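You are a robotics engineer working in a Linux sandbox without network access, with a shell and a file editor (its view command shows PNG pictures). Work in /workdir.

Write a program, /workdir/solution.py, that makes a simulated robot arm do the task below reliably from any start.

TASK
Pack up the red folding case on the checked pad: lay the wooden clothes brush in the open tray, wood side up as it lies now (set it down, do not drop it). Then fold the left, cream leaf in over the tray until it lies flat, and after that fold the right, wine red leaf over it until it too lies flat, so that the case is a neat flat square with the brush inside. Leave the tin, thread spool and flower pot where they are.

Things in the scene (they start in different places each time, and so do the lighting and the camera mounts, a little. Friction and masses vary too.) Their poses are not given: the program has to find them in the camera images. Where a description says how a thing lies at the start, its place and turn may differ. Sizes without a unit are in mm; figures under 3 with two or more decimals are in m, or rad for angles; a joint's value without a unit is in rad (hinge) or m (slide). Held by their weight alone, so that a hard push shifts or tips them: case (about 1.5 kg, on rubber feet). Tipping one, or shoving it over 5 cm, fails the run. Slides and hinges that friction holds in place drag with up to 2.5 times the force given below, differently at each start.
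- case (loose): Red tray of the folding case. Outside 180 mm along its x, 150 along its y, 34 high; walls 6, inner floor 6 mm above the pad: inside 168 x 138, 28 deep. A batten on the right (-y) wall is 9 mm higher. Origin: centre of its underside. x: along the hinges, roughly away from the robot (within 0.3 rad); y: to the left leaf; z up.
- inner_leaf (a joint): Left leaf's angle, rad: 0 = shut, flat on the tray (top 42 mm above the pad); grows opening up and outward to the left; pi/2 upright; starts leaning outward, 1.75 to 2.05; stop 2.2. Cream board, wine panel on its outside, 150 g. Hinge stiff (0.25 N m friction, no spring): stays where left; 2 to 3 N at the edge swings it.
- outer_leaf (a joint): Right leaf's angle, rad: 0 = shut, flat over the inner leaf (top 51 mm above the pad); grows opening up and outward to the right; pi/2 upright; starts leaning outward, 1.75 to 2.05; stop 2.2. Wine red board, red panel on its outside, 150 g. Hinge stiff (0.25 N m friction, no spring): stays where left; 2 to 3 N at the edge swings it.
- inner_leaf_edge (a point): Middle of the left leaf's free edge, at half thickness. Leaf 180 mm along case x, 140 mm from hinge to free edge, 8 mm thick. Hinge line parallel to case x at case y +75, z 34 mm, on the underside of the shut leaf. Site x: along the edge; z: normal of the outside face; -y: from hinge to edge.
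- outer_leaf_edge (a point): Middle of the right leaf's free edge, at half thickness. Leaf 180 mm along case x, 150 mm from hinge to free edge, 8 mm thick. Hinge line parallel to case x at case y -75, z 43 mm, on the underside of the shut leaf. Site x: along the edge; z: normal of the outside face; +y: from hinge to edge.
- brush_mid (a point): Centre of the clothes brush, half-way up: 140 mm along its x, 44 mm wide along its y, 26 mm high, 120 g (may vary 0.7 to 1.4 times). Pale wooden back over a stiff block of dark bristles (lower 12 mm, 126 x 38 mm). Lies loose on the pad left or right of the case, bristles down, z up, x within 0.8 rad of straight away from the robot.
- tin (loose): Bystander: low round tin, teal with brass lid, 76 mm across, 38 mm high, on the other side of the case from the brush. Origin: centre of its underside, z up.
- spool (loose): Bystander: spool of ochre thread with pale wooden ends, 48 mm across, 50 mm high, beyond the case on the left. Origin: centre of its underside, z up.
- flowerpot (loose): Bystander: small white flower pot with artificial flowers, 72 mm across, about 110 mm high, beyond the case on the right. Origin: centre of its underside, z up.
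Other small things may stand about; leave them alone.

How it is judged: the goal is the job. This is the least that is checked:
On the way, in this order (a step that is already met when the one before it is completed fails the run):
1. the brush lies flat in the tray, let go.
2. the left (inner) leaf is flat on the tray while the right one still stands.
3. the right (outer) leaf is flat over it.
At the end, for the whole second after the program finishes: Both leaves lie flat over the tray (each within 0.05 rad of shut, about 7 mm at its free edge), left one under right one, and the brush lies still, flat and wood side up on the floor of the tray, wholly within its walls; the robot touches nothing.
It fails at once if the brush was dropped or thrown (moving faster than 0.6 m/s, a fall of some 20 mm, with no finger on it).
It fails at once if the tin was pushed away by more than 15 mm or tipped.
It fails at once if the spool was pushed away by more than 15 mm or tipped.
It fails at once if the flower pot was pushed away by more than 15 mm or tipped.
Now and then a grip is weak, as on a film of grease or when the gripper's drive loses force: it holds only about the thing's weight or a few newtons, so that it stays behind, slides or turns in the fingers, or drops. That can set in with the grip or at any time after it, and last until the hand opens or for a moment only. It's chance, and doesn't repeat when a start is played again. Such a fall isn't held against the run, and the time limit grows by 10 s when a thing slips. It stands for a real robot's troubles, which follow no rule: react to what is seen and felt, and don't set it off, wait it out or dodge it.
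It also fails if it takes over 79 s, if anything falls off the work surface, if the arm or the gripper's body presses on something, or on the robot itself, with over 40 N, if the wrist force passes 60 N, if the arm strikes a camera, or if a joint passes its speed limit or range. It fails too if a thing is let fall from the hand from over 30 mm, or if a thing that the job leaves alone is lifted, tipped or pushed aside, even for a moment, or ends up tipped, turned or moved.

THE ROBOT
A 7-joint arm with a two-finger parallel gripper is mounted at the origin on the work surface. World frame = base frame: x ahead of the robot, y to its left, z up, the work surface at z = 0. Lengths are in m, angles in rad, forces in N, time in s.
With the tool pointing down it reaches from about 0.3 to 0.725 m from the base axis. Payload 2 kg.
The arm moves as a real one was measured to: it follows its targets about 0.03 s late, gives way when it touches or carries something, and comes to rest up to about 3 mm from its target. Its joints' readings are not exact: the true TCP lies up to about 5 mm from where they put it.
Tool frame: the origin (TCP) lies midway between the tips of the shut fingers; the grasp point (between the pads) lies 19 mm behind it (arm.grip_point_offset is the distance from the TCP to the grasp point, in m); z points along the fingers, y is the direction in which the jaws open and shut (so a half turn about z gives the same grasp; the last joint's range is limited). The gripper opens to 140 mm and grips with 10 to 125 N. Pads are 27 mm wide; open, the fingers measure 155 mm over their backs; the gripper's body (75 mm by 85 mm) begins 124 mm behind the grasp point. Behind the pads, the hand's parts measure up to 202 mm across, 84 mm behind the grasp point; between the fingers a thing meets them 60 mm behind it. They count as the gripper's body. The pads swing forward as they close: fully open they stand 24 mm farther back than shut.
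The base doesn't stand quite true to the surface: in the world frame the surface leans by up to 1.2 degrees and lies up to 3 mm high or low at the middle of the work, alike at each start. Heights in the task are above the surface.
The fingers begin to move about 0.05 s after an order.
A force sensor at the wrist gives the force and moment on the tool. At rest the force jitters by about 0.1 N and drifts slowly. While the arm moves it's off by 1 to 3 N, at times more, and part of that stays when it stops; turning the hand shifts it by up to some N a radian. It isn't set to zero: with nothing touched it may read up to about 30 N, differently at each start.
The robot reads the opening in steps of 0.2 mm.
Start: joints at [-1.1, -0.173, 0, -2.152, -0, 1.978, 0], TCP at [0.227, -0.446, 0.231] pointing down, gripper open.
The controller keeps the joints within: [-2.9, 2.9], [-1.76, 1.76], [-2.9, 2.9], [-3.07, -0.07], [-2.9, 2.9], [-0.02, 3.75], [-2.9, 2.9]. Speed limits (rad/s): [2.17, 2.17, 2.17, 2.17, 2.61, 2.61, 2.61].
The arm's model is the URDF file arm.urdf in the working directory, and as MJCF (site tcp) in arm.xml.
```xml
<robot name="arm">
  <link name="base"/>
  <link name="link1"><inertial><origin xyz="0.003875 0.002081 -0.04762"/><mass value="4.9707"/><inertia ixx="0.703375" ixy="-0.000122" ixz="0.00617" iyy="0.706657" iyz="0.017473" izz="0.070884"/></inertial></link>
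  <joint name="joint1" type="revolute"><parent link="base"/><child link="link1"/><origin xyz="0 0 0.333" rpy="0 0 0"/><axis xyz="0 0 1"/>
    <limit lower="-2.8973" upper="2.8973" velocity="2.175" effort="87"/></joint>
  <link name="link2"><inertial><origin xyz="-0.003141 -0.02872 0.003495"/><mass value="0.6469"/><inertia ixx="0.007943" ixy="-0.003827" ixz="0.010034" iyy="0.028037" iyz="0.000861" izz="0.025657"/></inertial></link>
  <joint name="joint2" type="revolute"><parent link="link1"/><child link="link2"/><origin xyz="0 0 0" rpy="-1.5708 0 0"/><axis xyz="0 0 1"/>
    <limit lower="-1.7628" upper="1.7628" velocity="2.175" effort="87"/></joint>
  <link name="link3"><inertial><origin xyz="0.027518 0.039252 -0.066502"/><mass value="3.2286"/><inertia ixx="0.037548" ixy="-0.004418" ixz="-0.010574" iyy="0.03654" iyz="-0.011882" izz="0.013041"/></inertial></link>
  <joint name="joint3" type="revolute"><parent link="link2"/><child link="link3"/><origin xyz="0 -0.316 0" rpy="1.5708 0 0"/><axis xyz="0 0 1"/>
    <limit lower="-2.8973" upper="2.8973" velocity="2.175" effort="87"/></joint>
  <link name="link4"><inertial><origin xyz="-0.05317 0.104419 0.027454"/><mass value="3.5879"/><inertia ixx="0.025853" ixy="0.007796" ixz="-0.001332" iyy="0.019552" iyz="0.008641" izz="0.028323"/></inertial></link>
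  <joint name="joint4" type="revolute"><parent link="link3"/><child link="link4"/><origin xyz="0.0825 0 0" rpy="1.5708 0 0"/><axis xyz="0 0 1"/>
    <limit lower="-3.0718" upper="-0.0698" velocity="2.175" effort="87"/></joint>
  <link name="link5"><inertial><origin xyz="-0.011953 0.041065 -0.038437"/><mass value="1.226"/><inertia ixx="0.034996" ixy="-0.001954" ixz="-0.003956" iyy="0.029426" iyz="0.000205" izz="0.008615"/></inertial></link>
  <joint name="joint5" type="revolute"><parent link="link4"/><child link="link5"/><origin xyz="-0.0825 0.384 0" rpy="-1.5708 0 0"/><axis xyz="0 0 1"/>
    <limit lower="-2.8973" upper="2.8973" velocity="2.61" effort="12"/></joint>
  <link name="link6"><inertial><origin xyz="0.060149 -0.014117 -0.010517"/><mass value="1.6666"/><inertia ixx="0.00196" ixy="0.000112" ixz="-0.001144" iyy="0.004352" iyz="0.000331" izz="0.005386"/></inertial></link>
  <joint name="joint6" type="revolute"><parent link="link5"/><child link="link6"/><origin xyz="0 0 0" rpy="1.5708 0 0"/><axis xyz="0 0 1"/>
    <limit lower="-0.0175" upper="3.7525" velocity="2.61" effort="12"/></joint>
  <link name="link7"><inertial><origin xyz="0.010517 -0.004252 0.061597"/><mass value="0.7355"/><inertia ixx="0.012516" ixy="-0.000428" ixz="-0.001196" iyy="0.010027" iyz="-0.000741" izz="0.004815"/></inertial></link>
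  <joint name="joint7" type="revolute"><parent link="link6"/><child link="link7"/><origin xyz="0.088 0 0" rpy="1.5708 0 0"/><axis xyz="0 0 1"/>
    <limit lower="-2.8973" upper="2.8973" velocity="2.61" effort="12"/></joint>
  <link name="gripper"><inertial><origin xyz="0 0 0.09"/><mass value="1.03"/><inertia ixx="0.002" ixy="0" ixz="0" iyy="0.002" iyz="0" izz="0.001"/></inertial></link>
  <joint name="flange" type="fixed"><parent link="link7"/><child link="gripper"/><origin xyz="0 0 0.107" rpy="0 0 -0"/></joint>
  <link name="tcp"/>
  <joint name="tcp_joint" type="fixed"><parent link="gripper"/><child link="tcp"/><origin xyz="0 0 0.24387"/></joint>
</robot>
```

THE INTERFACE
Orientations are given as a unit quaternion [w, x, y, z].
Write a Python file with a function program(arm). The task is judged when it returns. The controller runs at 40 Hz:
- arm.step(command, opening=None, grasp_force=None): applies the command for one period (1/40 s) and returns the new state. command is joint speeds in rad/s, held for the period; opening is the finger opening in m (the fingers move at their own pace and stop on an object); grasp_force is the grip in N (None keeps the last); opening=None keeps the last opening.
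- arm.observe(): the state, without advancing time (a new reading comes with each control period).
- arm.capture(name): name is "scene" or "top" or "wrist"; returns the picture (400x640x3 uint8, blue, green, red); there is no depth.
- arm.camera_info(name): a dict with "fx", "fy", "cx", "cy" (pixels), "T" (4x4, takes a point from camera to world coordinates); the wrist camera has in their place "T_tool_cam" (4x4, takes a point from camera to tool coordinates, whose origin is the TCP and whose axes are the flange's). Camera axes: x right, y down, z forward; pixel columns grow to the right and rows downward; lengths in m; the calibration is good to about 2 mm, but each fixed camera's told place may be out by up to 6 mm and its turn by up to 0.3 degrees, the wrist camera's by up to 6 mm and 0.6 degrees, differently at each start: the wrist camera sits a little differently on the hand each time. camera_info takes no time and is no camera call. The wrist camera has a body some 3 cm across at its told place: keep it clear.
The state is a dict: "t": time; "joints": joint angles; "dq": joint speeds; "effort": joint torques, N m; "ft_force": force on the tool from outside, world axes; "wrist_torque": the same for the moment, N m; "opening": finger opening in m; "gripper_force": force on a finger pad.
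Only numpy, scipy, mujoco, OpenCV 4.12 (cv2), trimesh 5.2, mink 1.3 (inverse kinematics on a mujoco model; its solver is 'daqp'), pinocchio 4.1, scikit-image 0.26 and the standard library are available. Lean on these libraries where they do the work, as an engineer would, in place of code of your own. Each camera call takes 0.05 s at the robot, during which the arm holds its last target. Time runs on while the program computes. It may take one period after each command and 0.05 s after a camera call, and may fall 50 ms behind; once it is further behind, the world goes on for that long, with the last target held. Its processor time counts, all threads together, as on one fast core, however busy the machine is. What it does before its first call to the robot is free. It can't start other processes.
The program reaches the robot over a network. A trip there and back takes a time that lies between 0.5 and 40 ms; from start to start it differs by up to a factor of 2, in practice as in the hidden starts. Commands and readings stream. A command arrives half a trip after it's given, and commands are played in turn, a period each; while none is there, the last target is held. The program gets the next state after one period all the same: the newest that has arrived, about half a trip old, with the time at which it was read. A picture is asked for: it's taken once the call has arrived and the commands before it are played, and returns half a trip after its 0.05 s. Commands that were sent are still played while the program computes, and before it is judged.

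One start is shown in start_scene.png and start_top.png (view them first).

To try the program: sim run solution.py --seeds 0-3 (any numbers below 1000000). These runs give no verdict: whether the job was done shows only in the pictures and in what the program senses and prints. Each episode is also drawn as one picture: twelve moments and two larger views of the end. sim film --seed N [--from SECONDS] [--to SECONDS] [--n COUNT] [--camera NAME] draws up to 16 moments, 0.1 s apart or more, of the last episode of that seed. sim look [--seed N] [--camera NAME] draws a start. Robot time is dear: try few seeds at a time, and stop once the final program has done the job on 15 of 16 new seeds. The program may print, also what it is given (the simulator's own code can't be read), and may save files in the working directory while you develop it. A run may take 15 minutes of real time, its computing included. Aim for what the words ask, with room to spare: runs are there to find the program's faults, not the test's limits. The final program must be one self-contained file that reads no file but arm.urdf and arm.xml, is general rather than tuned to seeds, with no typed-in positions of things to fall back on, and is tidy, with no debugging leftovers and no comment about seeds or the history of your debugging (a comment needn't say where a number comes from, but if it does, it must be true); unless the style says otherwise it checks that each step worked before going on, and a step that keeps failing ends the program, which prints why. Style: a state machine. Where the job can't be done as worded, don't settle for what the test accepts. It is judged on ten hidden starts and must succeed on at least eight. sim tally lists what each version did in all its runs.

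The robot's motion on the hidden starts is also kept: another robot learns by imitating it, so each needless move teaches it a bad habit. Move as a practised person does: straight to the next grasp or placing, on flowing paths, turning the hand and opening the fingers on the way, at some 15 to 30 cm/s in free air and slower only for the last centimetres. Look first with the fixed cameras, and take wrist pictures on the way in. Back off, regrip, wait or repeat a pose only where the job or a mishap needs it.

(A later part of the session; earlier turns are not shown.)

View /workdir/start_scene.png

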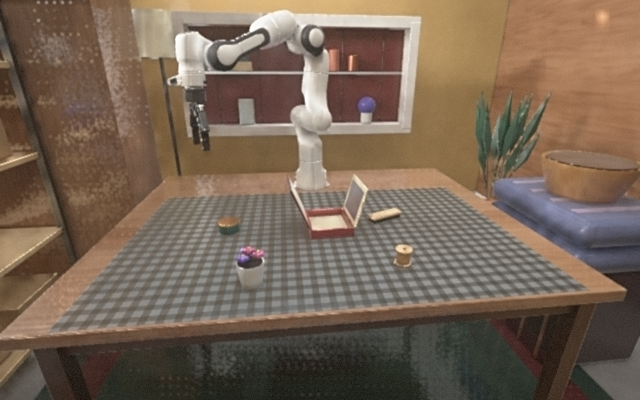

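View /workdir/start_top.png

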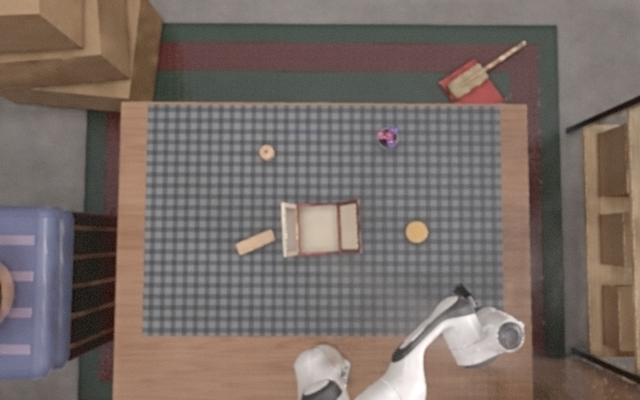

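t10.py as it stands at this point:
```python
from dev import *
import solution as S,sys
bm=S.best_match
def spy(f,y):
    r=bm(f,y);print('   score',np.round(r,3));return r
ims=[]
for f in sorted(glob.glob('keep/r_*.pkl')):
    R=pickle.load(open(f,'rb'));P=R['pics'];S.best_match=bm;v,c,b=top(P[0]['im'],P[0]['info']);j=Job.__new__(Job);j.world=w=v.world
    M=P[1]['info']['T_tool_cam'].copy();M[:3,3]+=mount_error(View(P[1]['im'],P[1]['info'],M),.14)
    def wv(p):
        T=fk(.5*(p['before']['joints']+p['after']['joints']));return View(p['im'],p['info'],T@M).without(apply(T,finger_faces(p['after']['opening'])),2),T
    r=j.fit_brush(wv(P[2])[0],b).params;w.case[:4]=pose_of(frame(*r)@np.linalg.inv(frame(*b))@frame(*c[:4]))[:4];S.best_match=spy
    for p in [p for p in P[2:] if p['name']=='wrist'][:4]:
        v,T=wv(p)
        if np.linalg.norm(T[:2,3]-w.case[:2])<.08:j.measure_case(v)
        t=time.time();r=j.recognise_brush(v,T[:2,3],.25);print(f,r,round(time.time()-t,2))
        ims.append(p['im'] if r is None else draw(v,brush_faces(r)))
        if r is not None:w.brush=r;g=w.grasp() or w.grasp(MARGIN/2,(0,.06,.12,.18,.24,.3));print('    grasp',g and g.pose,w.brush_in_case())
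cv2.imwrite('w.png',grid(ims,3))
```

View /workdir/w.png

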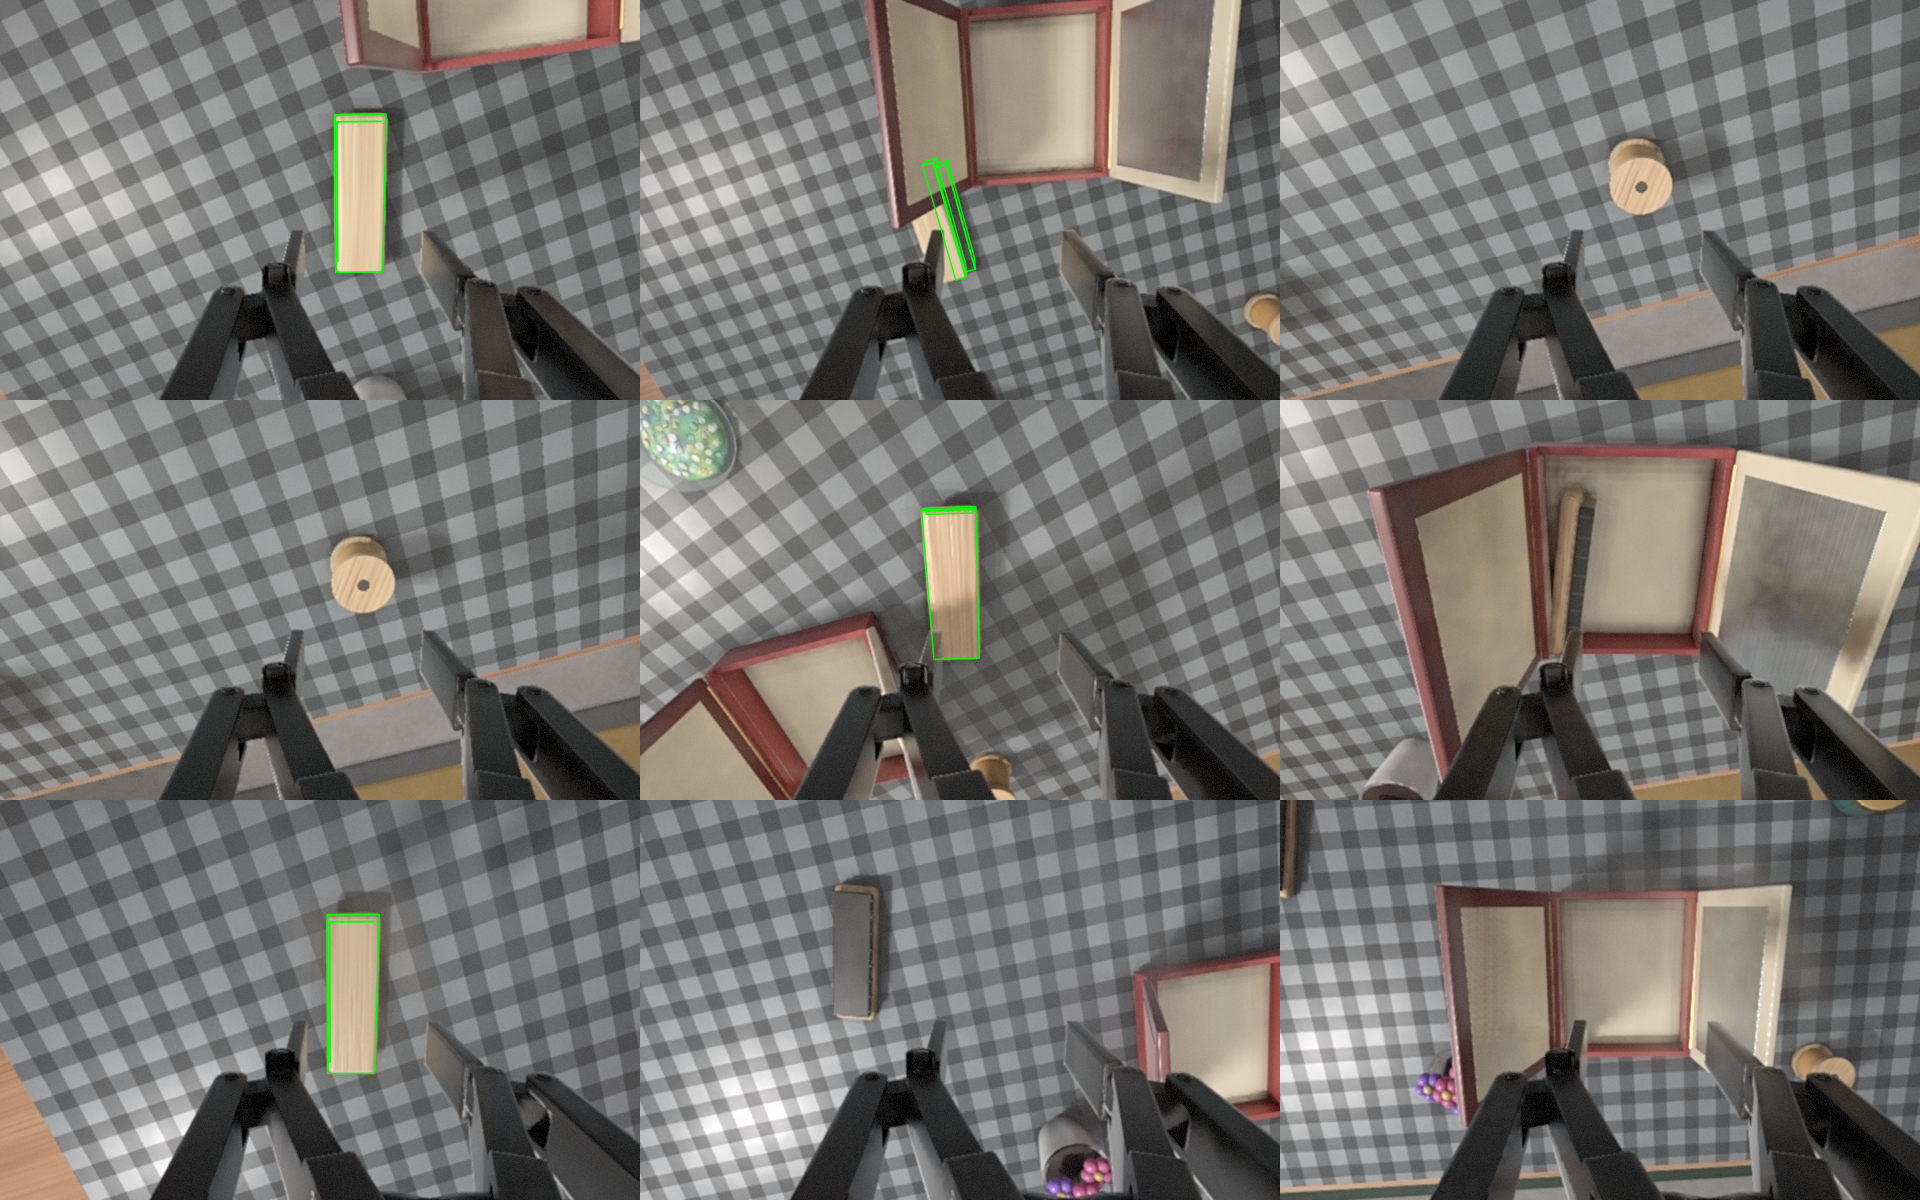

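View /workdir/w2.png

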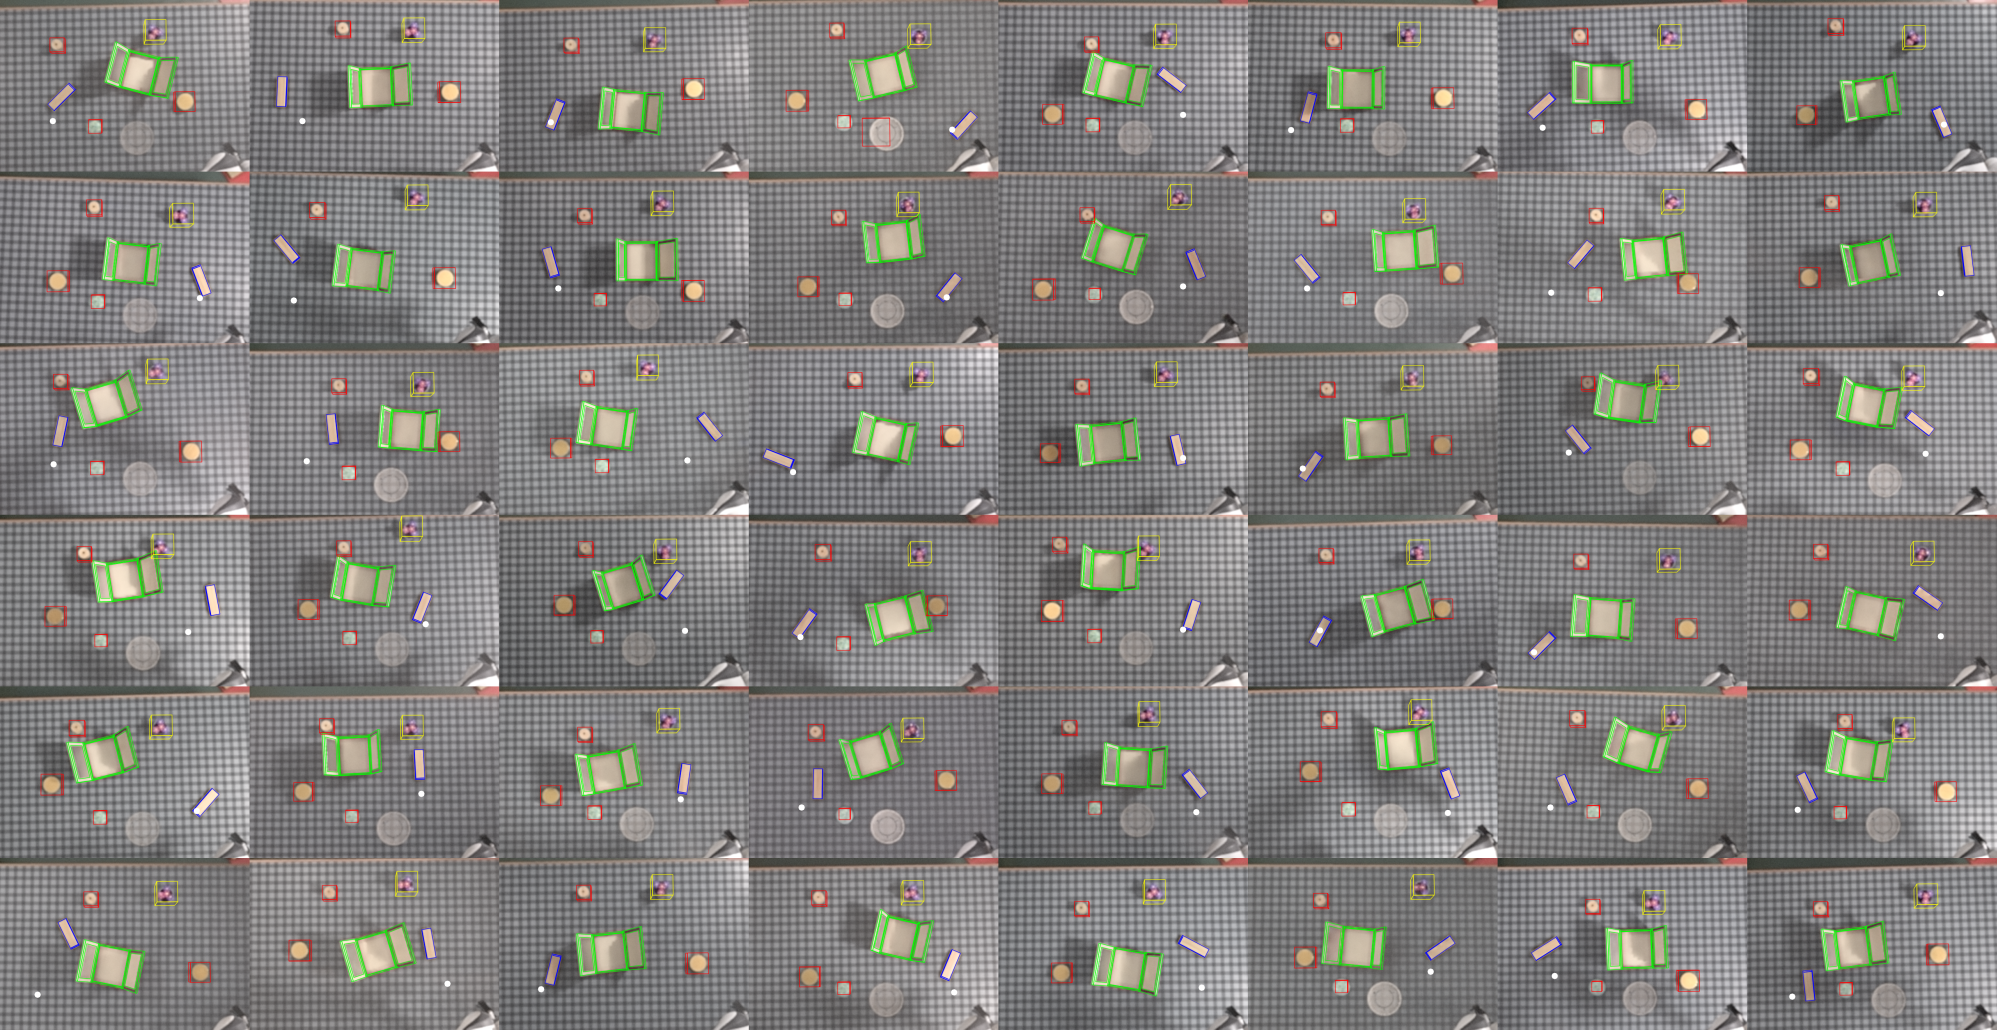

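```bash
cd /workdir; python - <<'E'
s=open('t10.py').read()
s=s.replace("r=bm(f,y);print('   score',np.round(r,3));return r","""r=bm(f,y);print('   score',np.round(r,3));cl=dict(zip(f.__code__.co_freevars,[x.cell_contents for x in f.__closure__]))
    if cl['attitude'] is ON_SIDE: W.append(cv2.resize((cl['wood']*cl['clear']*200+55*cl['clear']).astype(np.uint8),None,fx=2.5,fy=2.5))
    return r
W=[];fb=Job.fit_brush
def fbs(s,v,g,*a):
    r=fb(s,v,g,*a);print('      fit',r.params,r.colours[:4].round().tolist(),round(r.gain));return r
Job.fit_brush=fbs""")
s+="\ncv2.imwrite('w2.png',grid(W,3))\n"
open('t10.py','w').write(s)
E
OMP_NUM_THREADS=1 python t10.py
```

View /workdir/w2.png

```text
      fit [ 0.5731 -0.2329  0.013  -0.3753  0.      0.    ] [[1.0, 2.0, 30.0], [0.0, 0.0, 0.0], [0.0, 0.0, 0.0], [25.0, 48.0, 60.0]] 438327
   score [ 0.899  0.57  -0.23  -0.314]
      fit [ 0.573  -0.2329  0.013  -0.3728 -0.      0.    ] [[1.0, 2.0, 30.0], [0.0, 0.0, 0.0], [0.0, 0.0, 0.0], [25.0, 47.0, 60.0]] 437295
   score [ 0.     0.4   -0.07   0.942]
   score [ 0.311  0.57  -0.23  -0.314]
      fit [ 0.575  -0.2327  0.013  -0.3743 -0.      3.1416] [[2.0, 4.0, 30.0], [25.0, 48.0, 60.0], [25.0, 47.0, 63.0], [26.0, 47.0, 64.0]] 412233
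keep/r_06fe86.pkl [ 0.573  -0.2329  0.013  -0.3728 -0.      0.    ] 0.31
    grasp [ 0.573  -0.2329  0.006  -0.3728  0.      0.      0.068 ] [ 0.1833 -0.1342  0.013  -0.1217  0.      0.    ]
   score [ 0.331  0.53  -0.215  0.   ]
      fit [ 0.5315 -0.2164  0.013  -0.0124 -0.      0.    ] [[-0.0, 1.0, 30.0], [0.0, 0.0, 0.0], [0.0, 0.0, 0.0], [24.0, 45.0, 56.0]] 31278
   score [ 0.376  0.53  -0.195 -0.157]
      fit [ 0.5243 -0.192   0.022  -0.0557 -0.      1.5708] [[-1.0, 1.0, 35.0], [-1.0, -1.0, 14.0], [3.0, 6.0, 21.0], [24.0, 46.0, 58.0]] 34445
      fit [ 0.5251 -0.2093  0.022   3.1371 -0.      1.5708] [[0.0, 2.0, 28.0], [0.0, 0.0, 0.0], [29.0, 54.0, 61.0], [23.0, 44.0, 55.0]] 30301
   score [ 0.552  0.59  -0.225 -0.157]
      fit [ 0.6014 -0.2325  0.013  -0.5023 -0.      3.1416] [[0.0, 1.0, 30.0], [20.0, 38.0, 52.0], [9.0, 16.0, 25.0], [6.0, 11.0, 24.0]] 13735
keep/r_06fe86.pkl [ 0.5243 -0.192   0.022  -0.0557 -0.      1.5708] 0.33
    grasp [ 0.5229 -0.1919  0.0294 -0.0557  0.12    0.      0.05  ] [ 0.126  -0.1067  0.022   0.1955  0.      1.5708]
   score [0.   0.64 0.31 1.1 ]
   score [0.   0.59 0.25 0.  ]
   score [ 0.091  0.785  0.105 -1.571]
keep/r_06fe86.pkl None 0.29
   score [0.    0.65  0.355 1.1  ]
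   score [0.    0.59  0.2   0.314]
   score [ 0.083  0.79   0.11  -1.414]
keep/r_06fe86.pkl None 0.27
      fit [ 0.5741  0.2406  0.013  -0.4895  0.      0.    ] [[2.0, 3.0, 28.0], [0.0, 0.0, 0.0], [0.0, 0.0, 0.0], [31.0, 48.0, 52.0]] 352081
   score [ 0.92   0.575  0.24  -0.471]
      fit [ 0.5741  0.2406  0.013  -0.4894 -0.      0.    ] [[2.0, 3.0, 28.0], [0.0, 0.0, 0.0], [0.0, 0.0, 0.0], [31.0, 48.0, 52.0]] 352065
   score [0.032 0.54  0.08  1.414]
   score [ 0.352  0.575  0.24  -0.471]
      fit [ 0.577   0.2387  0.013  -0.4851 -0.      3.1416] [[2.0, 4.0, 29.0], [31.0, 48.0, 53.0], [32.0, 51.0, 61.0], [31.0, 48.0, 51.0]] 339784
keep/r_fc7613.pkl [ 0.5741  0.2406  0.013  -0.4894 -0.      0.    ] 0.31
    grasp [ 0.5763  0.2395  0.0089 -0.4894 -0.24    0.      0.068 ] [-0.0999  0.1545  0.013  -0.2705  0.      0.    ]
   score [ 0.05   0.63  -0.01  -0.314]
   score [ 0.153  0.635  0.005 -0.314]
   score [ 0.449  0.645  0.025 -0.314]
      fit [ 0.6167  0.0106  0.0345 -0.3055 -0.245   3.1416] [[0.0, 0.0, 0.0], [19.0, 27.0, 28.0], [-5.0, -7.0, 11.0], [7.0, 12.0, 23.0]] 30183
keep/r_fc7613.pkl None 0.3
      fit [ 0.4702 -0.3275  0.013  -0.3218  0.      0.    ] [[4.0, 5.0, 31.0], [0.0, 0.0, 0.0], [0.0, 0.0, 0.0], [23.0, 42.0, 54.0]] 356494
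   score [ 0.941  0.47  -0.325 -0.314]
      fit [ 0.4701 -0.3275  0.013  -0.3245 -0.      0.    ] [[4.0, 5.0, 32.0], [0.0, 0.0, 0.0], [0.0, 0.0, 0.0], [23.0, 42.0, 54.0]] 351323
   score [ 0.     0.585 -0.425  0.785]
   score [ 0.581  0.47  -0.325 -0.314]
      fit [ 0.4723 -0.3275  0.013  -0.3247 -0.      3.1416] [[5.0, 7.0, 32.0], [24.0, 42.0, 54.0], [24.0, 42.0, 51.0], [26.0, 44.0, 54.0]] 328862
keep/r_fda9e1.pkl [ 0.4701 -0.3275  0.013  -0.3245 -0.      0.    ] 0.31
    grasp [ 0.4701 -0.3275  0.006  -0.3245  0.      0.      0.068 ] [-0.189  -0.4066  0.013  -0.2687  0.      0.    ]
   score [ 0.     0.69  -0.325 -0.785]
   score [ 0.047  0.655 -0.015  0.   ]
   score [ 0.853  0.505 -0.29  -0.314]
      fit [ 0.4961 -0.2787  0.013  -0.2721 -0.      3.1416] [[0.0, -0.0, 35.0], [4.0, 6.0, 27.0], [1.0, 0.0, 15.0], [-0.0, -1.0, 22.0]] 30100
keep/r_fda9e1.pkl None 0.3
   score [ 0.    0.65 -0.07  0.  ]
   score [ 0.     0.685 -0.03   0.   ]
   score [ 0.231  0.565  0.075 -1.571]
keep/r_fda9e1.pkl None 0.29
```

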